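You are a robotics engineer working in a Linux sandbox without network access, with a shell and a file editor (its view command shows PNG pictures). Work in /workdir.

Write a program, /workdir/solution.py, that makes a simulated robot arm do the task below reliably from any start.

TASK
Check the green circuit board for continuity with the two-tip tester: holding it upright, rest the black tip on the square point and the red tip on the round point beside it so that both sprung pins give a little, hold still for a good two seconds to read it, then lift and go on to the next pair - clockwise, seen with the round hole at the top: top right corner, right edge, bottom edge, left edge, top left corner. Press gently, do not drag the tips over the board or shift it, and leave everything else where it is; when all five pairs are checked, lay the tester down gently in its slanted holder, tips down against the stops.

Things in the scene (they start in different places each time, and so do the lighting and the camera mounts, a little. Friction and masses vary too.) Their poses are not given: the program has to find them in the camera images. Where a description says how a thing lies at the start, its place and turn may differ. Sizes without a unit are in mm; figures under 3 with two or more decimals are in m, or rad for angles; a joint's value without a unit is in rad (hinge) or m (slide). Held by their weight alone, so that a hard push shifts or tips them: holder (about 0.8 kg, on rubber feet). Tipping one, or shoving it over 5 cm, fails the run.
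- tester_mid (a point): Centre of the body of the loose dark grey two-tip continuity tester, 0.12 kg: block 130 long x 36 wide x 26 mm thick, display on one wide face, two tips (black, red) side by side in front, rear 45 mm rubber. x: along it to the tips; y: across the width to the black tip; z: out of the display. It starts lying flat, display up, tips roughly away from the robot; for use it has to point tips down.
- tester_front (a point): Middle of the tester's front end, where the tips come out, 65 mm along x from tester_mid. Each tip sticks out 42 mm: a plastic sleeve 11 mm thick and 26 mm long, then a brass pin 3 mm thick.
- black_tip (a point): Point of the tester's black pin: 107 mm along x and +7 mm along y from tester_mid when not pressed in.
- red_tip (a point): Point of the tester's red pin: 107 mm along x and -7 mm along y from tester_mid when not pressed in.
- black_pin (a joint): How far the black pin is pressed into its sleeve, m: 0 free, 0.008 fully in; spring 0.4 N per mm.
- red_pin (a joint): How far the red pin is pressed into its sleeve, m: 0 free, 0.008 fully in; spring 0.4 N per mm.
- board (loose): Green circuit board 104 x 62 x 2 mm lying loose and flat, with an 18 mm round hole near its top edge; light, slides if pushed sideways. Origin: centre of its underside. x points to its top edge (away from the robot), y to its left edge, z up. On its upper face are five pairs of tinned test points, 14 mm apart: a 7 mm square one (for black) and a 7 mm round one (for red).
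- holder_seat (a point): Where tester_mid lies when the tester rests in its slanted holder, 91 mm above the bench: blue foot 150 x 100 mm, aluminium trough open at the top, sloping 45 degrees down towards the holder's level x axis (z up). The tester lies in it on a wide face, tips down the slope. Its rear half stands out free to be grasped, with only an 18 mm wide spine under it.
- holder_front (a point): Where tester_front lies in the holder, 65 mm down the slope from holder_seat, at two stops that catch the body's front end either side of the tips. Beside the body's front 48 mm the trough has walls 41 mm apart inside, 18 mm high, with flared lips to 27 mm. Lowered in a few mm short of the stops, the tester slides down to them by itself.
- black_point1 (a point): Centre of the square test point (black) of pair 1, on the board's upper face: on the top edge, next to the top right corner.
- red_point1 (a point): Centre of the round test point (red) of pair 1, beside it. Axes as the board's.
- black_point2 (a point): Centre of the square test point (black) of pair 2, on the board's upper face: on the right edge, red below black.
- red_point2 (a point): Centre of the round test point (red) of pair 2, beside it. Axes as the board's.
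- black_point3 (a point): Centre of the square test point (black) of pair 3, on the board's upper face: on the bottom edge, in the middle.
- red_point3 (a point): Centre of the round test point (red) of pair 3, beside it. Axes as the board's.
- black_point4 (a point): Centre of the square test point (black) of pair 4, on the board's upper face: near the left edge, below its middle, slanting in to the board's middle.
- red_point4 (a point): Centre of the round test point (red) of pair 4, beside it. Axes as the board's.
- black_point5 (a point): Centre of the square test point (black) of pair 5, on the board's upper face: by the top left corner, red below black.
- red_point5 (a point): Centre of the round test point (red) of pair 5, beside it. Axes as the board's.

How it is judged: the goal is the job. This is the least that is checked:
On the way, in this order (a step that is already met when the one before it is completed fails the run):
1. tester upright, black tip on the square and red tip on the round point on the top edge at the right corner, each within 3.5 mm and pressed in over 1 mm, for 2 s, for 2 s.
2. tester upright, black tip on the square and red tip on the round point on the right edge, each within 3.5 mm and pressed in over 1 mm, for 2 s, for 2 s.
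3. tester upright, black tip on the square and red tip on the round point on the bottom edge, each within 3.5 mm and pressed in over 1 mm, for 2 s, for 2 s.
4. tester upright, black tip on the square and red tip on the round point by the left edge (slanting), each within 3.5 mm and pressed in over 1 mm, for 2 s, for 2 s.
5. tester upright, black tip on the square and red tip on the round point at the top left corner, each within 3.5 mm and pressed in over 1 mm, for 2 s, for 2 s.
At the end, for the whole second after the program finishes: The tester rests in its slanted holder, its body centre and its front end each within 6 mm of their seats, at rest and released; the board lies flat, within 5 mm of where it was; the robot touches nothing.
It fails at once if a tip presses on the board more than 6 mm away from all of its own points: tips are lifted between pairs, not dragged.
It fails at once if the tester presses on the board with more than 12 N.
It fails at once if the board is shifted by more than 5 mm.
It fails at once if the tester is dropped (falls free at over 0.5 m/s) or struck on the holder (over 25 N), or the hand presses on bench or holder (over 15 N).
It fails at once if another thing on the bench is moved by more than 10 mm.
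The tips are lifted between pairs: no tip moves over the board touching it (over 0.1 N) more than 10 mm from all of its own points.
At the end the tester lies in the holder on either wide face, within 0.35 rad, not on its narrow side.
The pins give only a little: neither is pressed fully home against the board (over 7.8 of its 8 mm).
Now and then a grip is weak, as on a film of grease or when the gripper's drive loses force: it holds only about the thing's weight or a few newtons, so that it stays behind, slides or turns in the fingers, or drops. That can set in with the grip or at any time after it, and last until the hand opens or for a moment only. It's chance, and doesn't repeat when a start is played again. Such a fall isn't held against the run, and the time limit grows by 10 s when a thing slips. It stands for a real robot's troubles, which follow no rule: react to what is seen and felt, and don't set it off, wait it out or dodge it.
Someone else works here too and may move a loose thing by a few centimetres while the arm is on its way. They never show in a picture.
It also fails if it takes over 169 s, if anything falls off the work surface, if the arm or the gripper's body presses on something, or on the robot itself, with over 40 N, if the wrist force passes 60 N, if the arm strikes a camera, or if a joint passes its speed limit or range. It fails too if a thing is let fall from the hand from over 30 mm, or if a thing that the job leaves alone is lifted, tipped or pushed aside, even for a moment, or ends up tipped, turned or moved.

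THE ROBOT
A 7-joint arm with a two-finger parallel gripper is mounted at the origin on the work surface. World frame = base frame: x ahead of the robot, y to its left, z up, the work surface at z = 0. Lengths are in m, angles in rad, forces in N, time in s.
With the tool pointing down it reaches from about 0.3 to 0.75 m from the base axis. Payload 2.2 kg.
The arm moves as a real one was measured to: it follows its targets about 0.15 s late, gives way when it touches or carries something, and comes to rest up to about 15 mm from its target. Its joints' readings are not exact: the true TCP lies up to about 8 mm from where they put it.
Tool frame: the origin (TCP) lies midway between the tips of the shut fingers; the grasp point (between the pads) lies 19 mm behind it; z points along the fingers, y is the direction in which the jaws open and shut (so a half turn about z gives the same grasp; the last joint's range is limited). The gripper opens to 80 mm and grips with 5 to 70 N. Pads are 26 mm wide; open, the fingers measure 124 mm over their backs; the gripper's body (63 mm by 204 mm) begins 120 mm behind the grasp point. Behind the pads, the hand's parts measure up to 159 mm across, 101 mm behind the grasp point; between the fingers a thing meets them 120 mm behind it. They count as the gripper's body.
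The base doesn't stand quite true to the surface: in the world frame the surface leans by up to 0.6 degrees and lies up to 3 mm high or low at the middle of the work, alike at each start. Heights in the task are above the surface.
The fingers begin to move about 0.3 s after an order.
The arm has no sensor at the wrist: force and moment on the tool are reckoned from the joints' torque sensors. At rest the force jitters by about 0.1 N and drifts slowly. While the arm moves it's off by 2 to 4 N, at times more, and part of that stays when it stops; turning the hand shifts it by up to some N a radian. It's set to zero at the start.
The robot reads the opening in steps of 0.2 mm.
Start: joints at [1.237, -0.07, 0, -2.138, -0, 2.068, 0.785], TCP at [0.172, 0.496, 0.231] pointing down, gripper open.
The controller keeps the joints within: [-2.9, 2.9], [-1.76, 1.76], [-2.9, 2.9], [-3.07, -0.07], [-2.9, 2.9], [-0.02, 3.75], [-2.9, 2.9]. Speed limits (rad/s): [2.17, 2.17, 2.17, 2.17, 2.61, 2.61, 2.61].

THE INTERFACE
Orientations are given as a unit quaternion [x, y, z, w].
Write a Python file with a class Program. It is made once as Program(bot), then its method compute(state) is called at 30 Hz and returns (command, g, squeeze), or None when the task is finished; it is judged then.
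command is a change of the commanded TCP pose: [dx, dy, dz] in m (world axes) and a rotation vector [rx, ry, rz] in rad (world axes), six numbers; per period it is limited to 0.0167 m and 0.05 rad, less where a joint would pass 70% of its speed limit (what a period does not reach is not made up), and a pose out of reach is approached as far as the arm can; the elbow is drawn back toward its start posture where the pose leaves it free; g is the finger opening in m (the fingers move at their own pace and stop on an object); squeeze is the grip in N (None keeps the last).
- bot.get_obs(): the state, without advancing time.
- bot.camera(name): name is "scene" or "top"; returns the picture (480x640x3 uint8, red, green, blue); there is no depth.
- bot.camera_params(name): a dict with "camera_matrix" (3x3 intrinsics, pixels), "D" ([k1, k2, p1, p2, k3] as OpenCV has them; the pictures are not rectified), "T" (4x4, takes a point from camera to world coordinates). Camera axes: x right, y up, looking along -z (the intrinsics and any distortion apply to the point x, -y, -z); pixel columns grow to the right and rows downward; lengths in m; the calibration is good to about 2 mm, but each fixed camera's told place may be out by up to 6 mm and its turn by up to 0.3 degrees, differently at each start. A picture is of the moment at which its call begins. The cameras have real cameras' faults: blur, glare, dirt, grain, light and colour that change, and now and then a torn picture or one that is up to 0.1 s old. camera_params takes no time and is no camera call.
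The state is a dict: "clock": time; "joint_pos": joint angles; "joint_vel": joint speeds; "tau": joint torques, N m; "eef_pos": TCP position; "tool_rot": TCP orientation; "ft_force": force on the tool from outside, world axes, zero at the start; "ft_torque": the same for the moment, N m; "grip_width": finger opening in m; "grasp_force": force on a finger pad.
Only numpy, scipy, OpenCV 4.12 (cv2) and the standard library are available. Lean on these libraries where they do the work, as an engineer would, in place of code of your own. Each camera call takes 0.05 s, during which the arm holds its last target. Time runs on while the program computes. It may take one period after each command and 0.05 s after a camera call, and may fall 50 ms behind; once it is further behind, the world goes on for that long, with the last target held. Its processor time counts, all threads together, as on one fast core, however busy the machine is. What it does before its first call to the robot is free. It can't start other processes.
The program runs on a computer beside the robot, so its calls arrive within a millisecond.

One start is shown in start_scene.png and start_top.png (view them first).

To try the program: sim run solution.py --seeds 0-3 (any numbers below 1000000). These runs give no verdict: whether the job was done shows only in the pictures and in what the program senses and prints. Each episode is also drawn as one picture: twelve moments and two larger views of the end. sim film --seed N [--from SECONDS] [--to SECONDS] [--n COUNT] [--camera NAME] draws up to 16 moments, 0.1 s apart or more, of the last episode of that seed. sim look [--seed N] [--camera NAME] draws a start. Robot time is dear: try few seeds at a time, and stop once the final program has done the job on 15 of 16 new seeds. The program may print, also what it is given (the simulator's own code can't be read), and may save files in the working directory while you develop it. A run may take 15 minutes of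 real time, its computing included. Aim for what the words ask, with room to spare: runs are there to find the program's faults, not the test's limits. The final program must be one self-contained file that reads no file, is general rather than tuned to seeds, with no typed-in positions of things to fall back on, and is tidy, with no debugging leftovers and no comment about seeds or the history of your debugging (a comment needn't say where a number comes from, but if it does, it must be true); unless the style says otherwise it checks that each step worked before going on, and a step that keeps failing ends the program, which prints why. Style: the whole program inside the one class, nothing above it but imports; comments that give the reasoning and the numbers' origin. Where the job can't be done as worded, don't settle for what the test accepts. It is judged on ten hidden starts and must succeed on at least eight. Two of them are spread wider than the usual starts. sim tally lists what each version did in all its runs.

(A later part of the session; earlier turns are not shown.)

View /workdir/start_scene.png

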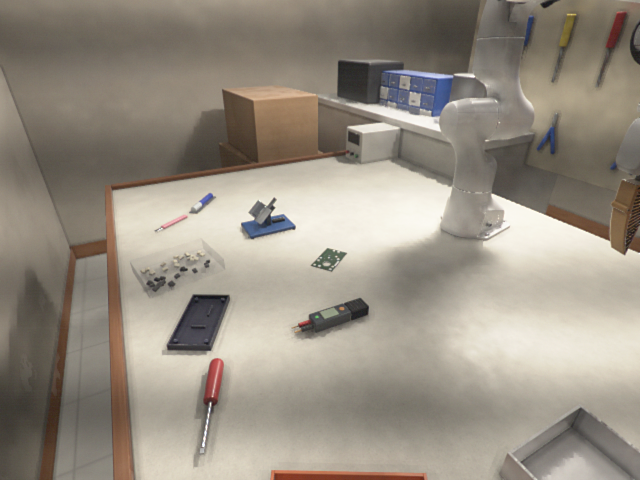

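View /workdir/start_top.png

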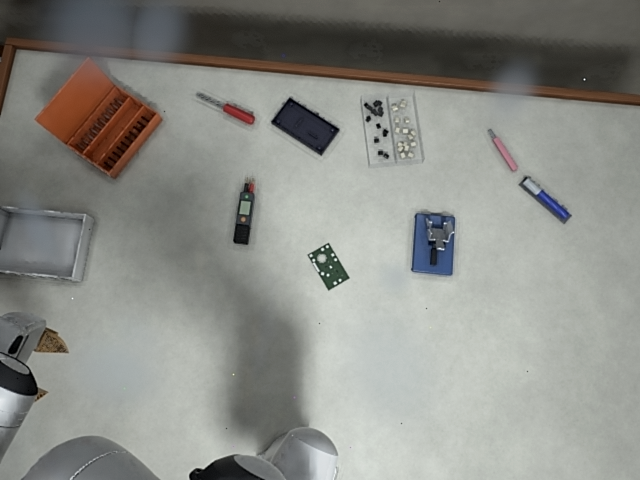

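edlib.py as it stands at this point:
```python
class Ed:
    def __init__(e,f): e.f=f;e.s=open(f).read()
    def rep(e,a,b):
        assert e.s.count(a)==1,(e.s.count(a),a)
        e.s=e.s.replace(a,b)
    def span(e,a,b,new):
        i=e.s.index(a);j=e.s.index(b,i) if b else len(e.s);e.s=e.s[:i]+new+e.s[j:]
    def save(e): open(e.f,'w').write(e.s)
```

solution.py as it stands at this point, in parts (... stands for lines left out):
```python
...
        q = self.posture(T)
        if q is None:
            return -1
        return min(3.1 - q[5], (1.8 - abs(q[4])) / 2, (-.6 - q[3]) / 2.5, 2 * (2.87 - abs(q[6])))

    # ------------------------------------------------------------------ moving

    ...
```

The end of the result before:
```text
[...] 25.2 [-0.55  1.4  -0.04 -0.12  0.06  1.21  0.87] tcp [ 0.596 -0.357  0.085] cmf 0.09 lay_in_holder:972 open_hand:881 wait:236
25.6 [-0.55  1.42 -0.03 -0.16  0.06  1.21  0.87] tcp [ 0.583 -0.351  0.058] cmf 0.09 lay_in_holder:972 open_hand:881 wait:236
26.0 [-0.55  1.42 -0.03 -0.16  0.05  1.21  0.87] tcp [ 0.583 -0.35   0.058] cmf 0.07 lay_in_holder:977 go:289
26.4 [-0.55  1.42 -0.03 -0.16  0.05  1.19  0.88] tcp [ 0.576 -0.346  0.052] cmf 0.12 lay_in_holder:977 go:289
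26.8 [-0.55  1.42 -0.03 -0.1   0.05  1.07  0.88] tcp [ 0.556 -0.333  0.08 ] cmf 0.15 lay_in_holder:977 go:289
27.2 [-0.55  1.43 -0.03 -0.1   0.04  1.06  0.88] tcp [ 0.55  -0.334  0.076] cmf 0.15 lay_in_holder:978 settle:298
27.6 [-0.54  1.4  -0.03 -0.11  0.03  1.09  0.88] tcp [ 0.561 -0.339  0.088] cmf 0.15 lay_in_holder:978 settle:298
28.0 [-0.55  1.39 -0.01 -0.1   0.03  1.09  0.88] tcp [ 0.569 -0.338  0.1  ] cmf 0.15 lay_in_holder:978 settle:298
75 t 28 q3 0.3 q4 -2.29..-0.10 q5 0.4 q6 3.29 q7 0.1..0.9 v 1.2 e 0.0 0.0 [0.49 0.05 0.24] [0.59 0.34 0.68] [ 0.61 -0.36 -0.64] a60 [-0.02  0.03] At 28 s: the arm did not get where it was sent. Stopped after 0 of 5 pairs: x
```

```bash
cd /workdir && python3 - <<'E'
from edlib import *
e=Ed('solution.py')
e.rep('''        return min(3.1 - q[5], (1.8 - abs(q[4])) / 2, (-.6 - q[3]) / 2.5, 2 * (2.87 - abs(q[6])))
''','''        # The elbow is straight at -0.47, and at -0.8 only 10 mm of reach are left: beyond that it counts steeply.
        elbow = min((-.6 - q[3]) / 2.5, 2 * (-.8 - q[3]))
        return min(elbow, 3.1 - q[5], (1.8 - abs(q[4])) / 2, 2 * (2.87 - abs(q[6])))
''')
e.save()
E
export OMP_NUM_THREADS=1 OPENBLAS_NUM_THREADS=1; python3 harness.py 0 160 > h.txt; grep -c "ok" h.txt; grep -v " ok" h.txt; awk '{split($6,a,"\\.\\."); if (a[2]>-0.8) print}' h.txt | cut -c1-230; grep "^ *\(35\|75\|107\) " h.txt
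```

```text
159
143 t 94 q3 0.9 q4 -3.06..-1.13 q5 0.9 q6 3.51 q7 -0.9..2.1 v 1.5 e 0.5 0.7 [0.66 0.01 0.2 ] [ 0.55  0.36 -0.18] [ 0.43 -0.29 -0.51] a75 [0.43 0.4 ] a10 [-0.39  0.21  0.37] At 94 s: the arm did not get where it was sent. Stopped after 5 of 5 pairs: x 
 0 t 89 q3 0.3 q4 -2.56..-1.27 q5 0.9 q6 2.86 q7 -1.0..2.5 v 1.2 e 0.5 1.6 [ 0.51 -0.09 -0.63] [0.57 0.37 0.17] [ 0.56 -0.3   0.43] a72 [0.26 0.28] a15 [0.47 0.49 0.65] ok 
 1 t 91 q3 0.7 q4 -2.57..-1.07 q5 0.9 q6 2.69 q7 -0.9..2.8 v 1.4 e 0.6 1.5 [ 0.65 -0.07  0.58] [ 0.48 -0.26  0.52] [ 0.5   0.3  -0.62] a75 [0.39 0.45] a15 [0.22 0.18 0.31] ok 
 2 t 90 q3 0.4 q4 -2.79..-1.83 q5 1.2 q6 2.81 q7 -1.0..2.8 v 1.2 e 0.7 1.0 [ 0.52  0.08 -0.53] [ 0.53  0.33 -0.5 ] [ 0.42 -0.25  0.11] a75 [0.5 0.5] a15 [0.32 0.51 0.35] ok 
 3 t 90 q3 0.4 q4 -2.58..-1.12 q5 1.0 q6 2.84 q7 -1.0..1.9 v 1.3 e 0.5 1.2 [0.51 0.08 0.11] [ 0.44  0.27 -0.03] [ 0.44 -0.34 -0.52] a81 [0.27 0.22] a30 [0.3  0.3  0.59] ok 
 4 t 91 q3 0.4 q4 -2.57..-1.24 q5 1.0 q6 2.80 q7 -1.0..2.7 v 1.2 e 0.6 1.8 [ 0.56  0.11 -0.54] [0.53 0.25 0.48] [ 0.45 -0.37 -0.02] a81 [0.3  0.27] a20 [0.35 0.39 0.44] ok 
 5 t 89 q3 0.5 q4 -2.70..-1.42 q5 1.1 q6 2.78 q7 -1.4..2.5 v 1.2 e 0.6 1.1 [ 0.62  0.01 -0.28] [ 0.43  0.25 -0.15] [ 0.42 -0.21  0.5 ] a84 [0.33 0.53] a10 [0.35 0.33 0.46] ok 
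 6 t 90 q3 0.6 q4 -2.58..-1.60 q5 0.9 q6 2.63 q7 -0.9..2.6 v 1.3 e 0.6 0.8 [ 0.53 -0.02 -0.16] [ 0.6  -0.31  0.28] [ 0.48  0.33 -0.51] a75 [0.45 0.43] a20 [0.56 0.4  0.6 ] ok 
 7 t 95 q3 0.3 q4 -2.56..-1.14 q5 0.9 q6 2.90 q7 -2.8..2.6 v 1.3 e 0.6 0.9 [ 0.64  0.07 -0.36] [ 0.47  0.36 -0.79] [ 0.58 -0.35 -0.11] a55R [0.49 0.27] a15 [0.23 0.22 0.46] ok 
 8 t 89 q3 0.3 q4 -2.78..-0.87 q5 1.4 q6 3.03 q7 -0.9..1.8 v 1.4 e 0.4 0.6 [ 0.66 -0.03  0.38] [ 0.58  0.26 -0.1 ] [ 0.49 -0.22 -0.1 ] a78 [0.35 0.34] a15 [0.08 0.07 0.32] ok 
 9 t 89 q3 0.5 q4 -2.58..-1.33 q5 0.9 q6 2.76 q7 -1.2..1.8 v 1.3 e 0.5 1.4 [0.52 0.03 0.36] [ 0.55 -0.37  0.58] [ 0.6   0.21 -0.15] a63 [0.52 0.3 ] a25 [0.35 0.36 0.55] ok 
10 t 93 q3 0.3 q4 -2.56..-0.95 q5 0.9 q6 2.94 q7 -1.0..2.7 v 1.2 e 0.5 1.5 [ 0.5   0.08 -0.46] [0.51 0.2  0.3 ] [ 0.59 -0.28  0.45] a78 [0.16 0.16] a15 [0.47 0.53 0.49] ok 
11 t 97 q3 0.7 q4 -2.57..-1.22 q5 1.1 q6 2.80 q7 -0.9..2.8 v 1.3 e 0.6 0.7 [ 0.56  0.03 -0.61] [ 0.45 -0.37 -0.69] [0.44 0.38 0.07] a81 [0.3  0.26] a15 [0.34 0.45 0.33] ok 
12 t 88 q3 0.4 q4 -2.55..-1.23 q5 1.0 q6 2.79 q7 -1.3..2.6 v 1.2 e 0.5 0.7 [ 0.65 -0.06 -0.42] [0.48 0.22 0.27] [ 0.43 -0.37  0.34] a84 [0.32 0.37] a10 [0.41 0.25 0.41] ok 
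13 t 89 q3 0.4 q4 -2.55..-1.38 q5 0.9 q6 2.77 q7 -1.4..2.7 v 1.2 e 0.7 0.9 [ 0.63  0.08 -0.31] [0.43 0.38 0.18] [ 0.41 -0.37  0.48] a81 [0.34 0.48] a10 [0.46 0.31 0.45] ok 
14 t 88 q3 0.5 q4 -2.58..-1.36 q5 1.0 q6 2.77 q7 -1.1..1.7 v 1.3 e 0.5 1.9 [0.53 0.05 0.47] [ 0.54 -0.29  0.42] [0.56 0.29 0.01] a63 [0.4  0.32] a25 [0.34 0.33 0.52] ok 
15 t 89 q3 0.3 q4 -2.56..-1.34 q5 0.9 q6 2.75 q7 -1.2..2.7 v 1.2 e 0.5 1.7 [ 0.62 -0.02 -0.59] [0.52 0.2  0.35] [ 0.48 -0.29  0.47] a84 [0.36 0.38] a15 [0.46 0.29 0.48] ok 
16 t 91 q3 0.3 q4 -2.56..-0.87 q5 1.0 q6 2.90 q7 -0.9..2.2 v 1.2 e 0.5 0.5 [ 0.55 -0.08 -0.2 ] [0.53 0.17 0.6 ] [ 0.59 -0.21  0.27] a78 [0.2  0.13] a15 [0.33 0.4  0.56] ok 
17 t 90 q3 0.3 q4 -2.59..-1.12 q5 1.3 q6 2.93 q7 -1.1..2.6 v 1.8 e 0.7 0.7 [ 0.49  0.02 -0.17] [ 0.46  0.25 -0.11] [ 0.54 -0.34 -0.63] a66 [0.21 0.22] a30 [0.38 0.37 0.56] ok 
18 t 92 q3 0.3 q4 -2.58..-1.04 q5 1.0 q6 2.93 q7 -1.0..2.4 v 1.3 e 0.5 1.0 [ 0.6  -0.04 -0.54] [0.59 0.29 0.23] [ 0.53 -0.29 -0.51] a72 [0.18 0.22] a25 [0.19 0.17 0.55] ok 
19 t 91 q3 0.3 q4 -2.55..-1.34 q5 1.1 q6 2.81 q7 -1.2..2.7 v 1.2 e 0.7 1.7 [ 0.65 -0.04 -0.57] [0.48 0.33 0.45] [ 0.52 -0.26  0.4 ] a81 [0.3  0.31] a10 [0.34 0.29 0.33] ok 
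20 t 94 q3 0.3 q4 -2.57..-1.14 q5 1.2 q6 2.85 q7 -2.8..1.9 v 1.3 e 0.4 1.8 [ 0.55 -0.07  0.03] [ 0.49  0.19 -0.64] [ 0.62 -0.33 -0.13] a55R [0.26 0.23] a20 [0.27 0.33 0.53] ok 
21 t 94 q3 0.5 q4 -2.57..-1.37 q5 1.1 q6 2.80 q7 -0.9..2.7 v 1.3 e 0.5 1.0 [ 0.58  0.06 -0.53] [ 0.53 -0.39 -0.12] [0.43 0.38 0.13] a75 [0.33 0.32] a15 [0.3  0.39 0.38] ok 
22 t 90 q3 0.3 q4 -2.59..-0.84 q5 1.0 q6 2.91 q7 -1.0..1.7 v 1.4 e 0.5 1.5 [ 0.5  -0.08  0.2 ] [0.5  0.39 0.56] [ 0.59 -0.21 -0.01] a75 [0.2  0.12] a30 [0.4  0.33 0.54] ok 
23 t 95 q3 0.8 q4 -2.57..-1.45 q5 1.1 q6 2.79 q7 -0.9..2.6 v 1.3 e 0.7 0.9 [ 0.59 -0.07 -0.5 ] [ 0.54 -0.36 -0.48] [ 0.46  0.34 -0.11] a78 [0.31 0.35] a15 [0.38 0.34 0.53] ok 
24 t 90 q3 0.6 q4 -2.60..-1.36 q5 0.9 q6 2.88 q7 -1.0..2.0 v 1.3 e 0.5 1.5 [0.54 0.03 0.01] [ 0.52 -0.3   0.6 ] [0.43 0.34 0.29] a75 [0.5  0.36] a25 [0.23 0.3  0.57] ok 
25 t 94 q3 0.3 q4 -2.74..-0.80 q5 1.0 q6 3.05 q7 -1.0..1.9 v 1.4 e 0.5 1.7 [ 0.46 -0.05 -0.17] [0.42 0.21 0.79] [ 0.58 -0.22 -0.39] a75 [0.05 0.11] a30 [0.35 0.42 0.58] ok 
26 t 87 q3 0.4 q4 -2.59..-1.37 q5 1.0 q6 2.83 q7 -1.0..1.6 v 1.4 e 0.5 1.3 [ 0.51 -0.09  0.28] [0.57 0.29 0.21] [ 0.45 -0.31 -0.45] a78 [0.31 0.32] a30 [0.29 0.33 0.52] ok 
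27 t 92 q3 0.5 q4 -2.65..-1.28 q5 1.0 q6 2.85 q7 -1.0..2.0 v 1.4 e 0.6 1.1 [ 0.52 -0.07 -0.23] [ 0.59 -0.34 -0.78] [0.45 0.26 0.43] a78 [0.38 0.37] a30 [0.27 0.27 0.59] ok 
28 t 97 q3 0.5 q4 -2.78..-0.79 q5 1.3 q6 3.28 q7 -1.0..2.7 v 1.8 e 0.6 1.1 [ 0.64  0.07 -0.61] [0.43 0.24 0.6 ] [ 0.61 -0.3   0.25] a69 [-0.21  0.09] a20 [0.47 0.21 0.38] ok 
29 t 88 q3 0.3 q4 -2.62..-1.10 q5 1.0 q6 2.84 q7 -1.0..2.2 v 1.4 e 0.6 1.8 [ 0.56  0.01 -0.31] [ 0.44  0.17 -0.17] [ 0.49 -0.2  -0.38] a84 [0.28 0.26] a30 [0.27 0.2  0.55] ok 
30 t 92 q3 0.8 q4 -2.67..-1.30 q5 0.9 q6 2.82 q7 -1.0..1.9 v 1.4 e 0.4 0.8 [ 0.55 -0.08  0.12] [ 0.56 -0.36 -0.28] [0.43 0.28 0.03] a78 [0.37 0.42] a25 [0.29 0.28 0.51] ok 
31 t 87 q3 0.4 q4 -2.58..-1.40 q5 1.0 q6 2.73 q7 -1.1..2.5 v 1.3 e 0.6 1.3 [ 0.47  0.05 -0.04] [ 0.54  0.18 -0.72] [ 0.45 -0.39 -0.3 ] a69 [0.44 0.33] a30 [0.38 0.39 0.57] ok 
32 t 96 q3 0.3 q4 -2.57..-0.87 q5 1.0 q6 3.03 q7 -1.0..2.2 v 1.3 e 0.5 0.9 [ 0.57 -0.02 -0.23] [0.54 0.38 0.75] [ 0.55 -0.36 -0.12] a69 [0.08 0.13] a20 [0.28 0.3  0.55] ok 
33 t 90 q3 0.3 q4 -2.58..-1.18 q5 1.0 q6 2.90 q7 -1.0..2.4 v 1.3 e 0.5 1.1 [ 0.57  0.1  -0.32] [0.53 0.25 0.41] [ 0.52 -0.24 -0.06] a78 [0.2  0.25] a25 [0.25 0.25 0.59] ok 
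34 t 97 q3 0.5 q4 -2.57..-1.08 q5 1.0 q6 3.17 q7 -1.4..1.9 v 1.4 e 0.6 2.0 [ 0.63 -0.05  0.2 ] [ 0.51 -0.34  0.61] [0.6  0.3  0.46] a55 [0.41 0.31] a15 [-0.05  0.18  0.38] ok 
35 t 98 q3 0.6 q4 -2.87..-0.86 q5 2.3 q6 3.07 q7 -1.7..1.7 v 1.8 e 0.3 1.9 [0.55 0.11 0.58] [ 0.44 -0.17 -0.07] [0.6  0.35 0.39] a60 [-0.24  0.12] a25 [0.32 0.26 0.47] ok 
36 t 91 q3 0.5 q4 -2.57..-1.20 q5 0.9 q6 2.87 q7 -0.9..2.5 v 1.2 e 0.6 1.1 [ 0.54  0.1  -0.13] [ 0.54 -0.28  0.06] [ 0.59  0.25 -0.49] a72 [0.23 0.25] a15 [0.46 0.43 0.59] ok 
37 t 92 q3 0.9 q4 -2.59..-1.19 q5 0.9 q6 2.62 q7 -1.1..2.6 v 1.4 e 0.6 1.9 [ 0.59 -0.08  0.26] [ 0.48 -0.27  0.77] [ 0.42  0.23 -0.53] a75 [0.5  0.58] a20 [0.47 0.23 0.42] ok 
38 t 90 q3 0.6 q4 -2.57..-1.40 q5 1.1 q6 2.80 q7 -0.9..2.4 v 1.2 e 0.6 0.8 [0.51 0.06 0.17] [ 0.59 -0.18  0.54] [ 0.51  0.28 -0.09] a72 [0.38 0.33] a15 [0.3  0.47 0.61] ok 
39 t 90 q3 0.3 q4 -2.56..-1.40 q5 1.0 q6 2.64 q7 -1.0..2.3 v 1.2 e 0.5 1.6 [ 0.57 -0.07 -0.25] [ 0.52  0.34 -0.56] [ 0.46 -0.38  0.12] a75 [0.54 0.33] a15 [0.42 0.36 0.54] ok 
40 t 89 q3 0.3 q4 -2.57..-1.38 q5 1.0 q6 2.74 q7 -1.0..2.8 v 1.2 e 0.5 0.6 [ 0.6   0.11 -0.57] [ 0.54  0.37 -0.04] [ 0.48 -0.31  0.19] a75 [0.38 0.36] a20 [0.42 0.31 0.37] ok 
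41 t 89 q3 0.3 q4 -2.56..-1.19 q5 1.1 q6 2.88 q7 -0.9..1.7 v 1.4 e 0.7 1.5 [ 0.61 -0.07  0.43] [0.57 0.25 0.02] [ 0.54 -0.26  0.07] a75 [0.24 0.25] a15 [0.25 0.27 0.4 ] ok 
42 t 90 q3 0.6 q4 -2.57..-1.36 q5 0.9 q6 2.83 q7 -1.2..2.0 v 1.3 e 0.5 1.1 [0.55 0.09 0.26] [ 0.44 -0.38  0.42] [ 0.58  0.22 -0.13] a66 [0.5  0.32] a20 [0.28 0.33 0.54] ok 
43 t 88 q3 0.3 q4 -2.58..-1.33 q5 1.0 q6 2.82 q7 -1.0..1.5 v 1.4 e 0.6 2.2 [ 0.47 -0.1   0.44] [0.53 0.22 0.4 ] [ 0.47 -0.28 -0.13] a81 [0.28 0.3 ] a30 [0.34 0.43 0.55] ok 
44 t 89 q3 0.4 q4 -2.56..-1.38 q5 1.1 q6 2.75 q7 -0.9..2.5 v 1.2 e 1.0 2.3 [ 0.51 -0.01  0.61] [ 0.45  0.36 -0.54] [ 0.48 -0.33  0.06] a75 [0.51 0.32] a15 [0.35 0.5  0.58] ok 
45 t 89 q3 0.3 q4 -2.56..-1.10 q5 1.1 q6 2.84 q7 -0.9..1.9 v 1.2 e 0.5 1.7 [0.57 0.07 0.41] [0.51 0.34 0.47] [ 0.53 -0.28  0.12] a78 [0.26 0.21] a15 [0.31 0.36 0.51] ok 
46 t 93 q3 0.3 q4 -2.56..-0.88 q5 0.9 q6 2.93 q7 -0.9..1.9 v 1.2 e 0.5 2.0 [ 0.48 -0.04  0.16] [0.59 0.19 0.21] [ 0.57 -0.3   0.21] a75 [0.17 0.13] a15 [0.4  0.54 0.65] ok 
47 t 94 q3 0.5 q4 -2.57..-0.98 q5 0.9 q6 2.90 q7 -0.9..2.6 v 1.3 e 0.5 1.6 [ 0.61  0.   -0.52] [ 0.59 -0.24 -0.48] [ 0.59  0.3  -0.44] a75 [0.21 0.17] a15 [0.48 0.32 0.52] ok 
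48 t 90 q3 0.5 q4 -2.57..-1.34 q5 0.9 q6 2.68 q7 -0.9..2.6 v 1.3 e 0.5 0.6 [0.58 0.01 0.25] [ 0.54 -0.36  0.14] [ 0.52  0.35 -0.41] a75 [0.4  0.31] a15 [0.48 0.34 0.49] ok 
49 t 91 q3 0.5 q4 -2.57..-1.20 q5 1.2 q6 2.78 q7 -1.2..2.5 v 1.5 e 0.5 1.6 [ 0.58 -0.01  0.16] [ 0.54 -0.17  0.44] [ 0.62  0.3  -0.52] a63 [0.29 0.25] a15 [0.51 0.34 0.5 ] ok 
50 t 91 q3 0.3 q4 -2.58..-1.03 q5 1.0 q6 3.06 q7 -1.0..2.6 v 1.4 e 0.7 2.0 [0.63 0.02 0.62] [ 0.46  0.31 -0.7 ] [ 0.53 -0.28 -0.34] a72 [0.36 0.26] a20 [0.05 0.16 0.34] ok 
51 t 89 q3 0.5 q4 -2.57..-1.39 q5 1.1 q6 2.80 q7 -1.1..2.3 v 1.3 e 0.8 1.9 [ 0.52 -0.04 -0.36] [ 0.56 -0.22  0.49] [ 0.56  0.28 -0.08] a63 [0.38 0.33] a20 [0.31 0.42 0.63] ok 
52 t 90 q3 0.4 q4 -2.64..-1.65 q5 1.0 q6 2.70 q7 -1.2..2.8 v 1.2 e 0.5 1.7 [ 0.57  0.01 -0.64] [ 0.52  0.38 -0.16] [ 0.41 -0.25  0.44] a75 [0.42 0.57] a15 [0.42 0.42 0.32] ok 
53 t 95 q3 0.3 q4 -2.59..-0.82 q5 0.9 q6 3.13 q7 -0.9..1.7 v 1.4 e 0.5 0.7 [ 0.6  -0.03  0.56] [0.44 0.32 0.51] [ 0.56 -0.39  0.23] a72 [-0.02  0.11] a15 [0.48 0.31 0.42] ok 
54 t 94 q3 0.7 q4 -2.59..-1.17 q5 1.2 q6 2.89 q7 -1.2..1.8 v 1.6 e 0.8 1.4 [ 0.56 -0.08  0.1 ] [ 0.44 -0.27  0.27] [0.44 0.38 0.42] a66 [0.31 0.39] a25 [0.22 0.22 0.48] ok 
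55 t 95 q3 0.2 q4 -2.56..-0.91 q5 0.9 q6 3.09 q7 -0.9..2.4 v 1.3 e 0.7 1.0 [ 0.63 -0.05 -0.35] [0.51 0.34 0.33] [ 0.61 -0.21 -0.09] a69 [0.06 0.15] a15 [0.07 0.2  0.44] ok 
56 t 89 q3 0.5 q4 -2.57..-1.44 q5 0.9 q6 2.76 q7 -0.9..2.7 v 1.2 e 0.7 0.9 [0.46 0.12 0.29] [ 0.52 -0.22  0.17] [ 0.49  0.31 -0.35] a81 [0.33 0.34] a15 [0.44 0.53 0.66] ok 
57 t 94 q3 0.5 q4 -2.57..-1.04 q5 1.0 q6 2.94 q7 -0.9..2.5 v 1.2 e 0.5 0.5 [ 0.55  0.09 -0.21] [ 0.49 -0.2  -0.11] [ 0.56  0.26 -0.26] a78 [0.16 0.19] a15 [0.39 0.41 0.58] ok 
58 t 89 q3 0.3 q4 -2.55..-1.33 q5 1.0 q6 2.82 q7 -1.3..2.5 v 1.2 e 0.5 1.4 [ 0.64 -0.05 -0.38] [ 0.57  0.2  -0.31] [ 0.44 -0.3   0.41] a75 [0.31 0.5 ] a10 [0.38 0.29 0.44] ok 
59 t 90 q3 0.3 q4 -2.55..-1.04 q5 1.1 q6 2.67 q7 -1.0..2.7 v 1.2 e 0.6 1.2 [ 0.63 -0.07 -0.16] [ 0.45  0.21 -0.79] [ 0.61 -0.22  0.42] a72 [0.29 0.19] a10 [0.35 0.29 0.43] ok 
60 t 89 q3 0.5 q4 -2.57..-1.38 q5 1.0 q6 2.70 q7 -1.4..2.4 v 1.4 e 0.6 1.6 [ 0.47 -0.09  0.64] [ 0.58 -0.29  0.75] [ 0.62  0.27 -0.28] a55 [0.44 0.32] a15 [0.43 0.58 0.63] ok 
61 t 91 q3 0.5 q4 -2.57..-0.99 q5 0.9 q6 2.97 q7 -1.5..1.9 v 1.4 e 0.5 1.6 [0.61 0.05 0.27] [ 0.5  -0.39  0.8 ] [0.61 0.24 0.14] a55 [0.48 0.35] a20 [0.15 0.14 0.42] ok 
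62 t 94 q3 0.5 q4 -2.56..-1.21 q5 1.2 q6 2.84 q7 -1.0..2.6 v 1.4 e 0.6 1.6 [ 0.61  0.07 -0.28] [ 0.54 -0.37  0.02] [ 0.59  0.36 -0.38] a60 [0.29 0.25] a10 [0.43 0.36 0.49] ok 
64 t 90 q3 0.4 q4 -2.58..-1.15 q5 1.0 q6 2.91 q7 -1.0..2.1 v 1.4 e 0.5 1.0 [ 0.56 -0.09 -0.24] [0.57 0.19 0.78] [ 0.54 -0.23 -0.61] a75 [0.24 0.24] a25 [0.2  0.22 0.53] ok 
65 t 92 q3 0.8 q4 -2.58..-1.45 q5 0.9 q6 2.76 q7 -0.9..2.7 v 1.3 e 0.6 1.0 [ 0.56 -0.02 -0.35] [ 0.59 -0.3  -0.35] [ 0.42  0.23 -0.64] a78 [0.34 0.59] a20 [0.31 0.34 0.58] ok 
66 t 88 q3 0.3 q4 -2.55..-1.48 q5 1.1 q6 2.57 q7 -1.2..2.4 v 1.2 e 0.5 1.8 [ 0.6  -0.08  0.16] [ 0.51  0.36 -0.64] [ 0.5  -0.29  0.4 ] a75 [0.57 0.39] a10 [0.36 0.35 0.46] ok 
67 t 88 q3 0.3 q4 -2.57..-1.73 q5 1.0 q6 2.79 q7 -1.1..2.4 v 1.2 e 0.7 0.8 [ 0.49  0.01 -0.26] [ 0.53  0.26 -0.31] [ 0.48 -0.22  0.4 ] a75 [0.34 0.46] a15 [0.39 0.53 0.68] ok 
68 t 91 q3 0.5 q4 -2.56..-1.31 q5 1.0 q6 2.74 q7 -0.9..2.8 v 1.3 e 0.7 0.5 [0.63 0.05 0.16] [ 0.6  -0.32 -0.59] [ 0.52  0.32 -0.45] a78 [0.36 0.32] a10 [0.2  0.28 0.42] ok 
69 t 91 q3 0.5 q4 -2.65..-1.13 q5 0.9 q6 2.94 q7 -1.0..1.9 v 1.4 e 0.4 1.6 [0.57 0.09 0.31] [ 0.51 -0.35  0.07] [0.5  0.2  0.13] a75 [0.33 0.36] a25 [0.18 0.21 0.49] ok 
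70 t 89 q3 0.4 q4 -2.64..-1.04 q5 1.0 q6 2.91 q7 -1.0..2.1 v 1.4 e 0.4 0.7 [ 0.6  -0.03  0.6 ] [ 0.55  0.27 -0.47] [ 0.41 -0.35 -0.38] a75 [0.44 0.37] a25 [0.2  0.17 0.34] ok 
71 t 91 q3 0.4 q4 -2.64..-1.05 q5 1.0 q6 2.98 q7 -1.0..2.0 v 1.4 e 0.4 1.6 [0.57 0.07 0.18] [0.46 0.18 0.04] [ 0.45 -0.31 -0.61] a84 [0.28 0.2 ] a25 [0.14 0.21 0.51] ok 
72 t 89 q3 0.3 q4 -2.60..-1.89 q5 0.9 q6 2.77 q7 -1.2..2.5 v 1.2 e 0.4 1.9 [ 0.46 -0.05 -0.5 ] [0.55 0.24 0.12] [ 0.42 -0.26  0.45] a81 [0.34 0.52] a15 [0.43 0.58 0.71] ok 
73 t 88 q3 0.4 q4 -2.56..-1.35 q5 1.0 q6 2.83 q7 -1.1..1.6 v 1.3 e 0.5 0.5 [ 0.52 -0.04  0.63] [0.46 0.18 0.57] [ 0.45 -0.36  0.18] a84 [0.27 0.31] a15 [0.42 0.49 0.56] ok 
75 t 94 q3 1.8 q4 -2.73..-1.04 q5 1.0 q6 3.45 q7 -1.0..1.9 v 1.5 e 0.6 1.3 [0.49 0.05 0.24] [0.59 0.34 0.68] [ 0.61 -0.36 -0.64] a55 [-0.1   0.19] a25 [0.33 0.41 0.61] ok 
76 t 98 q3 0.6 q4 -2.74..-0.90 q5 1.6 q6 3.32 q7 -0.9..2.7 v 1.8 e 0.4 0.5 [0.66 0.05 0.29] [0.43 0.24 0.1 ] [ 0.61 -0.24 -0.25] a66 [0.08 0.14] a10 [-0.05  0.19  0.36] ok 
77 t 92 q3 0.7 q4 -2.74..-1.15 q5 0.9 q6 2.94 q7 -1.0..2.1 v 1.4 e 0.4 1.6 [ 0.57 -0.05 -0.22] [ 0.48 -0.26  0.48] [0.43 0.27 0.26] a75 [0.37 0.43] a25 [0.18 0.22 0.54] ok 
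78 t 89 q3 0.4 q4 -2.55..-1.25 q5 1.3 q6 2.82 q7 -1.2..2.0 v 1.4 e 0.4 1.9 [0.64 0.01 0.44] [ 0.49  0.3  -0.19] [ 0.48 -0.31  0.12] a75 [0.3  0.36] a10 [0.27 0.26 0.38] ok 
79 t 91 q3 0.6 q4 -2.68..-1.25 q5 1.0 q6 2.83 q7 -1.0..2.5 v 1.4 e 0.6 1.2 [ 0.47  0.1  -0.6 ] [ 0.44 -0.2  -0.04] [0.49 0.22 0.06] a84 [0.27 0.28] a30 [0.32 0.48 0.46] ok 
80 t 93 q3 0.7 q4 -2.59..-1.00 q5 1.0 q6 3.39 q7 -1.0..1.7 v 1.6 e 0.5 2.0 [ 0.46 -0.09  0.12] [0.53 0.22 0.22] [ 0.57 -0.34 -0.47] a63 [-0.03  0.18] a30 [0.42 0.4  0.6 ] ok 
81 t 91 q3 0.6 q4 -2.58..-1.68 q5 0.9 q6 2.77 q7 -0.9..2.7 v 1.3 e 0.7 2.1 [0.5  0.1  0.14] [ 0.5  -0.28 -0.06] [ 0.43  0.25 -0.6 ] a81 [0.32 0.54] a20 [0.36 0.43 0.62] ok 
82 t 91 q3 0.4 q4 -2.57..-1.04 q5 1.0 q6 3.02 q7 -1.0..2.6 v 1.4 e 0.5 1.4 [ 0.63 -0.05  0.62] [ 0.49  0.38 -0.44] [ 0.47 -0.38 -0.48] a66 [0.44 0.31] a20 [0.09 0.17 0.32] ok 
83 t 90 q3 0.3 q4 -2.58..-1.24 q5 1.0 q6 2.87 q7 -1.0..2.2 v 1.3 e 0.7 1.0 [ 0.47  0.04 -0.25] [0.48 0.22 0.62] [ 0.5  -0.27  0.04] a81 [0.23 0.27] a25 [0.32 0.47 0.59] ok 
84 t 87 q3 0.4 q4 -2.59..-1.24 q5 1.2 q6 2.80 q7 -1.3..1.9 v 1.4 e 0.5 1.0 [0.64 0.06 0.5 ] [0.46 0.33 0.24] [ 0.47 -0.25  0.32] a81 [0.31 0.41] a10 [0.3  0.26 0.38] ok 
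85 t 87 q3 0.3 q4 -2.58..-1.27 q5 1.0 q6 2.85 q7 -1.0..2.3 v 1.3 e 0.6 0.6 [ 0.55  0.   -0.03] [ 0.58  0.34 -0.43] [ 0.55 -0.23 -0.05] a69 [0.51 0.31] a25 [0.26 0.27 0.55] ok 
86 t 88 q3 0.4 q4 -2.63..-1.45 q5 1.0 q6 2.81 q7 -1.1..2.1 v 1.4 e 0.7 0.6 [ 0.5   0.04 -0.17] [0.49 0.34 0.74] [ 0.44 -0.28 -0.26] a81 [0.32 0.35] a30 [0.3  0.36 0.56] ok 
87 t 96 q3 0.3 q4 -2.57..-0.88 q5 1.0 q6 2.99 q7 -1.0..2.0 v 1.4 e 0.5 2.0 [ 0.62 -0.06 -0.02] [0.5  0.21 0.06] [ 0.52 -0.34 -0.3 ] a75 [0.12 0.14] a20 [0.14 0.13 0.43] ok 
88 t 91 q3 0.3 q4 -2.78..-1.11 q5 1.0 q6 3.12 q7 -1.0..2.1 v 1.4 e 0.5 0.9 [0.6  0.05 0.25] [ 0.54  0.2  -0.52] [ 0.48 -0.24 -0.58] a75 [0.36 0.37] a20 [-0.    0.2   0.45] ok 
89 t 92 q3 0.3 q4 -2.58..-0.95 q5 1.0 q6 2.93 q7 -1.0..2.6 v 1.3 e 0.7 1.4 [ 0.61  0.06 -0.62] [0.52 0.37 0.45] [ 0.55 -0.26 -0.45] a75 [0.21 0.16] a25 [0.19 0.21 0.57] ok 
90 t 97 q3 0.3 q4 -2.57..-0.78 q5 1.0 q6 3.18 q7 -1.0..2.2 v 1.3 e 0.5 0.6 [ 0.6   0.01 -0.11] [0.55 0.2  0.32] [ 0.59 -0.28 -0.65] a69 [-0.07  0.11] a20 [0.14 0.23 0.5 ] ok 
91 t 90 q3 0.4 q4 -2.55..-1.28 q5 1.3 q6 2.92 q7 -0.9..2.6 v 1.5 e 0.5 0.8 [ 0.64  0.08 -0.27] [ 0.57  0.37 -0.35] [ 0.6  -0.28  0.01] a60 [0.42 0.28] a10 [0.21 0.27 0.43] ok 
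92 t 93 q3 0.7 q4 -2.59..-1.73 q5 0.9 q6 2.75 q7 -1.0..2.7 v 1.3 e 0.7 0.6 [ 0.48 -0.02 -0.22] [ 0.43 -0.36 -0.74] [ 0.41  0.32 -0.6 ] a84 [0.35 0.53] a25 [0.48 0.45 0.61] ok 
93 t 95 q3 0.4 q4 -2.57..-0.90 q5 1.0 q6 2.92 q7 -1.0..2.1 v 1.3 e 0.5 2.0 [ 0.57  0.   -0.08] [0.54 0.18 0.76] [ 0.5  -0.35 -0.61] a75 [0.18 0.14] a25 [0.19 0.22 0.54] ok 
94 t 97 q3 0.6 q4 -2.60..-1.01 q5 1.3 q6 2.94 q7 -1.0..2.6 v 1.8 e 0.8 1.5 [ 0.62  0.06 -0.59] [ 0.48 -0.23  0.1 ] [0.6  0.26 0.47] a66 [0.17 0.18] a25 [0.24 0.19 0.56] ok 
95 t100 q3 0.5 q4 -2.56..-0.70 q5 1.1 q6 3.11 q7 -0.9..2.6 v 1.4 e 0.6 0.8 [ 0.64 -0.05 -0.16] [ 0.49 -0.27 -0.54] [ 0.57  0.35 -0.17] a72 [-0.01 -0.05] a10 [0.35 0.25 0.4 ] ok 
96 t 94 q3 0.2 q4 -2.57..-1.08 q5 1.0 q6 2.92 q7 -2.6..2.1 v 1.4 e 0.6 1.7 [ 0.61  0.02 -0.01] [ 0.52  0.32 -0.65] [ 0.61 -0.37 -0.38] a50R [0.37 0.26] a20 [0.2  0.18 0.47] ok 
97 t 92 q3 0.6 q4 -2.68..-1.29 q5 1.0 q6 2.79 q7 -1.0..1.5 v 1.4 e 0.4 2.2 [0.55 0.01 0.62] [ 0.45 -0.33 -0.75] [0.42 0.27 0.14] a84 [0.36 0.38] a30 [0.32 0.27 0.44] ok 
98 t 95 q3 1.0 q4 -2.75..-1.08 q5 1.1 q6 2.82 q7 -0.9..2.6 v 1.4 e 0.7 0.7 [ 0.63 -0.08 -0.27] [ 0.44 -0.25 -0.35] [ 0.42  0.26 -0.2 ] a84 [0.28 0.45] a15 [0.35 0.19 0.43] ok 
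99 t 88 q3 0.3 q4 -2.57..-1.39 q5 1.0 q6 2.81 q7 -1.0..2.3 v 1.4 e 0.4 2.2 [0.57 0.01 0.61] [ 0.53  0.3  -0.34] [ 0.53 -0.29  0.05] a69 [0.37 0.33] a20 [0.3  0.33 0.45] ok 
100 t 97 q3 0.3 q4 -2.58..-0.75 q5 1.0 q6 3.23 q7 -1.0..2.4 v 1.3 e 0.5 2.2 [ 0.58 -0.04 -0.59] [0.6  0.3  0.46] [ 0.6  -0.33 -0.43] a63 [-0.13  0.02] a25 [0.29 0.27 0.59] ok 
101 t 90 q3 0.5 q4 -2.57..-1.43 q5 0.9 q6 2.61 q7 -1.0..2.7 v 1.3 e 0.6 2.0 [0.53 0.07 0.12] [ 0.47 -0.37  0.59] [ 0.49  0.38 -0.39] a75 [0.56 0.34] a15 [0.44 0.43 0.58] ok 
102 t 90 q3 0.5 q4 -2.57..-1.36 q5 0.9 q6 2.62 q7 -1.1..2.6 v 1.3 e 0.5 0.5 [ 0.58  0.08 -0.26] [ 0.54 -0.27  0.63] [ 0.53  0.39 -0.37] a66 [0.5  0.31] a15 [0.5  0.36 0.55] ok 
103 t 89 q3 0.4 q4 -2.58..-1.26 q5 1.1 q6 2.92 q7 -1.0..2.5 v 1.3 e 0.7 1.2 [ 0.5  -0.06  0.47] [ 0.57  0.19 -0.34] [ 0.55 -0.33 -0.15] a63 [0.28 0.28] a25 [0.32 0.41 0.53] ok 
104 t 90 q3 0.3 q4 -2.56..-1.31 q5 0.9 q6 2.78 q7 -1.0..2.5 v 1.2 e 0.5 0.6 [ 0.6  -0.05 -0.49] [0.49 0.34 0.38] [ 0.5  -0.32  0.3 ] a81 [0.32 0.29] a15 [0.43 0.32 0.52] ok 
105 t 93 q3 0.7 q4 -2.56..-1.07 q5 1.1 q6 2.70 q7 -0.9..2.7 v 1.4 e 0.6 1.0 [ 0.66 -0.08  0.01] [ 0.49 -0.22  0.61] [ 0.52  0.32 -0.32] a75 [0.39 0.3 ] a10 [0.3  0.18 0.35] ok 
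106 t 87 q3 0.3 q4 -2.65..-1.56 q5 1.0 q6 2.85 q7 -1.0..1.8 v 1.4 e 0.6 1.6 [ 0.47 -0.07 -0.05] [ 0.59  0.2  -0.28] [ 0.45 -0.26 -0.59] a75 [0.32 0.4 ] a30 [0.27 0.39 0.62] ok 
107 t 96 q3 0.5 q4 -2.65..-0.88 q5 1.5 q6 3.17 q7 -1.0..1.8 v 1.8 e 0.4 0.9 [0.56 0.01 0.31] [ 0.51 -0.19 -0.14] [0.62 0.23 0.29] a66 [-0.01  0.14] a25 [0.26 0.27 0.5 ] ok 
108 t 97 q3 0.6 q4 -2.75..-0.96 q5 1.7 q6 3.05 q7 -1.1..2.1 v 1.8 e 0.6 1.2 [ 0.59 -0.07 -0.19] [ 0.46 -0.19 -0.04] [0.6  0.28 0.06] a66 [0.05 0.16] a20 [0.24 0.24 0.5 ] ok 
109 t 90 q3 0.3 q4 -2.55..-1.38 q5 1.0 q6 2.74 q7 -1.3..2.5 v 1.2 e 0.5 1.8 [ 0.63  0.07 -0.22] [ 0.53  0.21 -0.56] [ 0.52 -0.3   0.5 ] a75 [0.39 0.38] a10 [0.41 0.31 0.45] ok 
110 t 89 q3 0.3 q4 -2.58..-1.19 q5 1.0 q6 2.89 q7 -1.0..2.6 v 1.3 e 0.4 1.2 [0.56 0.06 0.  ] [ 0.46  0.36 -0.69] [ 0.56 -0.22 -0.14] a72 [0.35 0.25] a25 [0.22 0.24 0.54] ok 
111 t 90 q3 0.5 q4 -2.57..-1.29 q5 1.1 q6 2.73 q7 -1.1..2.5 v 1.3 e 0.6 0.8 [0.49 0.01 0.21] [ 0.56 -0.19  0.48] [ 0.61  0.25 -0.42] a63 [0.35 0.29] a15 [0.46 0.51 0.63] ok 
112 t 92 q3 0.6 q4 -2.66..-1.01 q5 0.9 q6 2.91 q7 -1.0..2.7 v 1.4 e 0.5 1.0 [ 0.63  0.08 -0.63] [ 0.43 -0.28  0.52] [0.46 0.26 0.18] a75 [0.39 0.38] a25 [0.2  0.17 0.55] ok 
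113 t 92 q3 0.6 q4 -2.72..-1.49 q5 1.0 q6 2.84 q7 -1.0..1.7 v 1.4 e 0.5 1.2 [ 0.49 -0.07  0.14] [ 0.5  -0.39 -0.01] [0.45 0.21 0.17] a75 [0.35 0.46] a30 [0.28 0.35 0.57] ok 
114 t 91 q3 0.5 q4 -2.57..-1.35 q5 0.9 q6 2.78 q7 -0.9..2.7 v 1.4 e 0.7 0.8 [ 0.49 -0.    0.27] [ 0.53 -0.31 -0.1 ] [ 0.52  0.37 -0.52] a78 [0.31 0.31] a15 [0.39 0.52 0.63] ok 
115 t 89 q3 0.4 q4 -2.65..-1.10 q5 1.0 q6 2.91 q7 -1.0..1.7 v 1.4 e 0.4 0.6 [0.58 0.02 0.42] [0.42 0.2  0.2 ] [ 0.5  -0.24 -0.15] a84 [0.24 0.22] a25 [0.2  0.2  0.44] ok 
116 t 93 q3 0.5 q4 -2.56..-1.19 q5 1.4 q6 2.86 q7 -0.9..2.7 v 1.4 e 0.7 1.2 [0.64 0.11 0.59] [ 0.51 -0.3  -0.32] [ 0.52  0.26 -0.07] a78 [0.24 0.25] a10 [0.2  0.25 0.38] ok 
117 t 90 q3 0.5 q4 -2.59..-1.50 q5 1.0 q6 2.79 q7 -1.0..2.1 v 1.4 e 0.5 1.8 [ 0.49  0.03 -0.18] [ 0.51 -0.24  0.32] [ 0.49  0.23 -0.01] a75 [0.3  0.37] a30 [0.36 0.37 0.55] ok 
119 t 92 q3 0.5 q4 -2.74..-1.06 q5 0.9 q6 2.98 q7 -1.0..2.5 v 1.3 e 0.5 1.1 [ 0.61  0.08 -0.46] [ 0.56 -0.18  0.1 ] [0.41 0.31 0.47] a81 [0.33 0.35] a25 [0.13 0.18 0.56] ok 
120 t 96 q3 0.6 q4 -2.57..-1.15 q5 1.1 q6 2.86 q7 -0.9..2.4 v 1.3 e 0.7 1.0 [ 0.47 -0.04  0.2 ] [ 0.52 -0.29  0.07] [0.49 0.39 0.09] a72 [0.24 0.24] a15 [0.31 0.54 0.65] ok 
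121 t 91 q3 0.5 q4 -2.57..-1.61 q5 0.9 q6 2.74 q7 -0.9..2.6 v 1.3 e 0.6 1.7 [0.52 0.08 0.1 ] [ 0.53 -0.34 -0.09] [ 0.49  0.24 -0.62] a78 [0.35 0.47] a20 [0.54 0.4  0.6 ] ok 
122 t 89 q3 0.3 q4 -2.56..-1.67 q5 1.0 q6 2.72 q7 -1.2..2.4 v 1.2 e 0.7 0.9 [ 0.5  -0.02 -0.38] [0.57 0.28 0.44] [ 0.43 -0.37  0.41] a81 [0.38 0.43] a15 [0.49 0.52 0.67] ok 
123 t 91 q3 0.6 q4 -2.59..-1.39 q5 1.0 q6 2.76 q7 -1.3..2.1 v 1.4 e 0.7 1.3 [ 0.47 -0.05 -0.41] [ 0.45 -0.35  0.68] [0.47 0.36 0.37] a69 [0.58 0.33] a30 [0.35 0.41 0.54] ok 
124 t 92 q3 0.3 q4 -2.57..-1.13 q5 1.2 q6 3.07 q7 -0.9..2.5 v 1.4 e 0.4 1.1 [0.62 0.11 0.32] [ 0.54  0.38 -0.51] [ 0.53 -0.28 -0.25] a66 [0.52 0.32] a15 [0.04 0.21 0.41] ok 
125 t 90 q3 0.6 q4 -2.57..-1.37 q5 0.9 q6 2.61 q7 -1.2..2.6 v 1.3 e 0.5 1.2 [ 0.56 -0.01 -0.42] [ 0.44 -0.34  0.46] [ 0.59  0.26 -0.51] a66 [0.47 0.31] a15 [0.48 0.41 0.59] ok 
126 t 93 q3 0.7 q4 -2.64..-1.26 q5 1.2 q6 2.70 q7 -1.4..2.7 v 1.6 e 0.9 1.8 [ 0.65 -0.09  0.62] [ 0.44 -0.19  0.51] [ 0.61  0.3  -0.51] a63 [0.29 0.27] a10 [0.43 0.26 0.35] ok 
127 t 95 q3 0.3 q4 -2.59..-0.84 q5 1.0 q6 3.08 q7 -1.0..1.5 v 1.4 e 0.4 2.2 [ 0.5  -0.03  0.53] [0.48 0.3  0.74] [ 0.58 -0.25 -0.6 ] a72 [0.03 0.12] a30 [0.38 0.38 0.51] ok 
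128 t 93 q3 0.5 q4 -2.71..-0.96 q5 1.0 q6 3.37 q7 -1.0..2.1 v 1.7 e 0.5 1.7 [ 0.55 -0.   -0.12] [0.43 0.3  0.67] [ 0.59 -0.3  -0.18] a66 [-0.26  0.16] a25 [0.3  0.27 0.56] ok 
129 t 91 q3 0.4 q4 -2.59..-0.96 q5 1.0 q6 2.86 q7 -1.1..1.7 v 1.3 e 0.5 1.0 [0.51 0.1  0.51] [0.56 0.34 0.66] [ 0.49 -0.37 -0.32] a75 [0.24 0.16] a30 [0.39 0.31 0.54] ok 
130 t 88 q3 0.3 q4 -2.58..-1.28 q5 1.0 q6 2.76 q7 -1.0..2.7 v 1.4 e 0.6 1.3 [ 0.48 -0.03 -0.12] [ 0.56  0.27 -0.78] [ 0.52 -0.34 -0.65] a66 [0.26 0.29] a30 [0.35 0.39 0.59] ok 
131 t 91 q3 0.6 q4 -2.58..-1.24 q5 0.9 q6 2.89 q7 -1.4..2.4 v 1.3 e 0.6 1.7 [ 0.58  0.02 -0.46] [ 0.43 -0.39  0.63] [0.53 0.32 0.36] a63 [0.52 0.32] a25 [0.23 0.26 0.59] ok 
132 t 96 q3 0.7 q4 -2.56..-0.96 q5 1.7 q6 3.13 q7 -1.0..2.9 v 1.8 e 0.9 1.9 [0.62 0.06 0.5 ] [0.57 0.3  0.06] [ 0.61 -0.38 -0.32] a55 [-0.02  0.16] a20 [0.24 0.13 0.37] ok 
133 t 97 q3 0.3 q4 -2.57..-0.75 q5 1.0 q6 3.18 q7 -1.0..2.0 v 1.3 e 0.5 1.8 [ 0.56 -0.02  0.1 ] [0.53 0.22 0.52] [ 0.59 -0.31  0.05] a69 [-0.04  0.03] a20 [0.34 0.31 0.52] ok 
134 t 92 q3 0.3 q4 -2.58..-1.04 q5 1.0 q6 2.96 q7 -1.0..1.8 v 1.4 e 0.5 1.5 [0.56 0.02 0.36] [0.47 0.35 0.4 ] [ 0.55 -0.24 -0.25] a75 [0.15 0.2 ] a25 [0.2  0.26 0.48] ok 
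135 t 90 q3 0.7 q4 -2.57..-1.40 q5 1.1 q6 2.79 q7 -1.4..2.4 v 1.3 e 0.6 1.1 [0.52 0.1  0.63] [ 0.46 -0.21  0.65] [0.52 0.37 0.03] a63 [0.38 0.33] a15 [0.32 0.46 0.57] ok 
136 t 87 q3 0.3 q4 -2.67..-1.73 q5 1.1 q6 2.79 q7 -1.1..2.1 v 1.2 e 0.7 1.0 [ 0.47 -0.07 -0.17] [0.57 0.28 0.71] [ 0.45 -0.23  0.28] a78 [0.31 0.46] a15 [0.36 0.53 0.67] ok 
137 t 89 q3 0.5 q4 -2.59..-1.35 q5 1.0 q6 2.75 q7 -1.0..1.8 v 1.4 e 0.5 2.0 [ 0.52 -0.01  0.16] [ 0.5  -0.27  0.11] [ 0.48  0.21 -0.08] a81 [0.35 0.35] a30 [0.36 0.3  0.56] ok 
138 t 89 q3 0.4 q4 -2.83..-1.27 q5 1.2 q6 2.89 q7 -1.0..1.7 v 1.4 e 0.4 1.3 [0.62 0.02 0.57] [0.58 0.3  0.24] [ 0.45 -0.22  0.1 ] a78 [0.33 0.46] a15 [0.25 0.27 0.4 ] ok 
139 t 92 q3 0.6 q4 -2.59..-1.21 q5 0.9 q6 2.81 q7 -1.0..2.4 v 1.4 e 0.5 0.8 [ 0.58 -0.07 -0.55] [ 0.59 -0.19  0.43] [0.46 0.37 0.22] a72 [0.34 0.31] a25 [0.29 0.25 0.58] ok 
140 t 87 q3 0.3 q4 -2.56..-1.51 q5 1.0 q6 2.79 q7 -1.2..2.6 v 1.2 e 0.5 0.5 [ 0.58  0.06 -0.36] [ 0.53  0.29 -0.05] [ 0.46 -0.23  0.48] a78 [0.33 0.5 ] a15 [0.42 0.36 0.55] ok 
142 t 92 q3 0.7 q4 -2.65..-1.57 q5 1.1 q6 2.77 q7 -0.9..2.6 v 1.2 e 0.6 1.0 [0.48 0.04 0.6 ] [ 0.56 -0.37 -0.44] [ 0.46  0.27 -0.12] a78 [0.35 0.4 ] a15 [0.33 0.54 0.63] ok 
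143 t 94 q3 0.9 q4 -3.06..-1.13 q5 0.9 q6 3.51 q7 -0.9..2.1 v 1.5 e 0.5 0.7 [0.66 0.01 0.2 ] [ 0.55  0.36 -0.18] [ 0.43 -0.29 -0.51] a75 [0.43 0.4 ] a10 [-0.39  0.21  0.37] At 94 s: the arm did not get where it was sent. Stopped a
144 t 89 q3 0.6 q4 -2.57..-1.34 q5 1.0 q6 2.64 q7 -1.3..2.6 v 1.3 e 0.8 1.0 [ 0.47 -0.03 -0.53] [ 0.47 -0.19  0.71] [ 0.58  0.29 -0.47] a66 [0.42 0.3 ] a15 [0.48 0.57 0.7 ] ok 
145 t 88 q3 0.3 q4 -2.56..-1.37 q5 0.9 q6 2.71 q7 -0.9..2.6 v 1.2 e 0.7 0.6 [ 0.51  0.09 -0.38] [ 0.58  0.32 -0.37] [ 0.57 -0.25  0.4 ] a69 [0.44 0.32] a15 [0.44 0.5  0.6 ] ok 
146 t 86 q3 0.4 q4 -2.58..-1.25 q5 1.0 q6 2.77 q7 -1.0..2.5 v 1.4 e 0.4 2.0 [ 0.54 -0.01 -0.21] [ 0.58  0.2  -0.62] [ 0.56 -0.22 -0.57] a66 [0.45 0.33] a30 [0.35 0.26 0.57] ok 
147 t 90 q3 0.5 q4 -2.57..-1.21 q5 0.9 q6 2.76 q7 -0.9..2.7 v 1.4 e 0.6 1.0 [0.62 0.04 0.07] [ 0.56 -0.23 -0.64] [ 0.56  0.28 -0.55] a81 [0.34 0.27] a15 [0.48 0.24 0.45] ok 
148 t 91 q3 0.5 q4 -2.60..-1.32 q5 0.9 q6 2.86 q7 -1.0..2.1 v 1.3 e 0.7 1.6 [0.57 0.06 0.22] [ 0.49 -0.38  0.58] [0.46 0.32 0.09] a75 [0.57 0.36] a20 [0.25 0.29 0.51] ok 
149 t 98 q3 0.5 q4 -2.62..-0.78 q5 1.7 q6 3.02 q7 -1.2..2.2 v 1.8 e 0.5 2.0 [ 0.51 -0.05  0.31] [ 0.5  -0.21 -0.02] [ 0.62  0.33 -0.12] a63 [0.07 0.06] a15 [0.38 0.48 0.59] ok 
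150 t 94 q3 1.1 q4 -2.92..-1.02 q5 1.5 q6 3.26 q7 -1.0..2.5 v 1.4 e 0.6 1.2 [ 0.65  0.07 -0.22] [0.54 0.33 0.52] [ 0.43 -0.26 -0.29] a81 [0.38 0.37] a15 [0.01 0.16 0.43] ok 
151 t 93 q3 0.3 q4 -2.58..-0.92 q5 1.0 q6 2.79 q7 -1.0..2.8 v 1.3 e 0.5 0.7 [0.53 0.06 0.25] [ 0.51  0.28 -0.79] [ 0.6  -0.28 -0.11] a66 [0.07 0.15] a25 [0.32 0.31 0.55] ok 
152 t 89 q3 0.3 q4 -2.58..-1.35 q5 1.0 q6 2.77 q7 -1.0..1.8 v 1.3 e 0.4 2.1 [ 0.51 -0.09  0.05] [0.52 0.34 0.66] [ 0.49 -0.26  0.1 ] a81 [0.36 0.31] a25 [0.34 0.35 0.56] ok 
153 t 90 q3 0.4 q4 -2.58..-1.15 q5 1.0 q6 2.88 q7 -1.0..2.6 v 1.4 e 0.7 2.1 [ 0.57 -0.08  0.46] [ 0.49  0.38 -0.18] [ 0.53 -0.37 -0.64] a63 [0.39 0.24] a25 [0.24 0.26 0.42] ok 
154 t 94 q3 0.5 q4 -2.57..-0.83 q5 0.9 q6 3.02 q7 -0.9..2.5 v 1.4 e 0.7 1.2 [ 0.59 -0.06 -0.39] [ 0.58 -0.19  0.04] [ 0.59  0.37 -0.4 ] a69 [0.11 0.12] a15 [0.51 0.33 0.52] ok 
155 t 97 q3 0.6 q4 -2.56..-0.84 q5 1.2 q6 2.99 q7 -0.9..2.6 v 1.4 e 0.7 1.2 [ 0.63 -0.02  0.19] [ 0.46 -0.33 -0.46] [ 0.59  0.27 -0.28] a75 [0.1  0.12] a10 [0.33 0.29 0.42] ok 
156 t 94 q3 0.3 q4 -2.58..-0.87 q5 1.0 q6 3.00 q7 -1.0..2.1 v 1.4 e 1.0 2.1 [ 0.46 -0.08 -0.55] [0.47 0.34 0.69] [ 0.56 -0.24 -0.55] a75 [0.1  0.13] a30 [0.36 0.44 0.53] ok 
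157 t103 q3 0.5 q4 -2.56..-0.66 q5 1.3 q6 3.14 q7 -0.9..2.6 v 1.3 e 0.6 0.7 [ 0.63 -0.01 -0.4 ] [ 0.48 -0.37 -0.75] [0.56 0.36 0.11] a69 [-0.02 -0.08] a10 [0.24 0.31 0.45] ok 
158 t 98 q3 0.5 q4 -2.57..-0.90 q5 0.9 q6 3.02 q7 -1.0..2.0 v 1.4 e 0.5 1.4 [0.62 0.03 0.12] [ 0.55 -0.39 -0.24] [0.62 0.23 0.34] a66 [0.14 0.14] a20 [0.09 0.14 0.43] ok 
159 t 93 q3 0.3 q4 -2.58..-1.07 q5 1.0 q6 3.01 q7 -1.0..2.2 v 1.3 e 0.5 0.7 [ 0.58 -0.02 -0.27] [0.6  0.25 0.8 ] [ 0.6  -0.23 -0.26] a66 [0.14 0.2 ] a25 [0.24 0.22 0.55] ok 
35 t 98 q3 0.6 q4 -2.87..-0.86 q5 2.3 q6 3.07 q7 -1.7..1.7 v 1.8 e 0.3 1.9 [0.55 0.11 0.58] [ 0.44 -0.17 -0.07] [0.6  0.35 0.39] a60 [-0.24  0.12] a25 [0.32 0.26 0.47] ok 
75 t 94 q3 1.8 q4 -2.73..-1.04 q5 1.0 q6 3.45 q7 -1.0..1.9 v 1.5 e 0.6 1.3 [0.49 0.05 0.24] [0.59 0.34 0.68] [ 0.61 -0.36 -0.64] a55 [-0.1   0.19] a25 [0.33 0.41 0.61] ok 
107 t 96 q3 0.5 q4 -2.65..-0.88 q5 1.5 q6 3.17 q7 -1.0..1.8 v 1.8 e 0.4 0.9 [0.56 0.01 0.31] [ 0.51 -0.19 -0.14] [0.62 0.23 0.29] a66 [-0.01  0.14] a25 [0.26 0.27 0.5 ] ok
```

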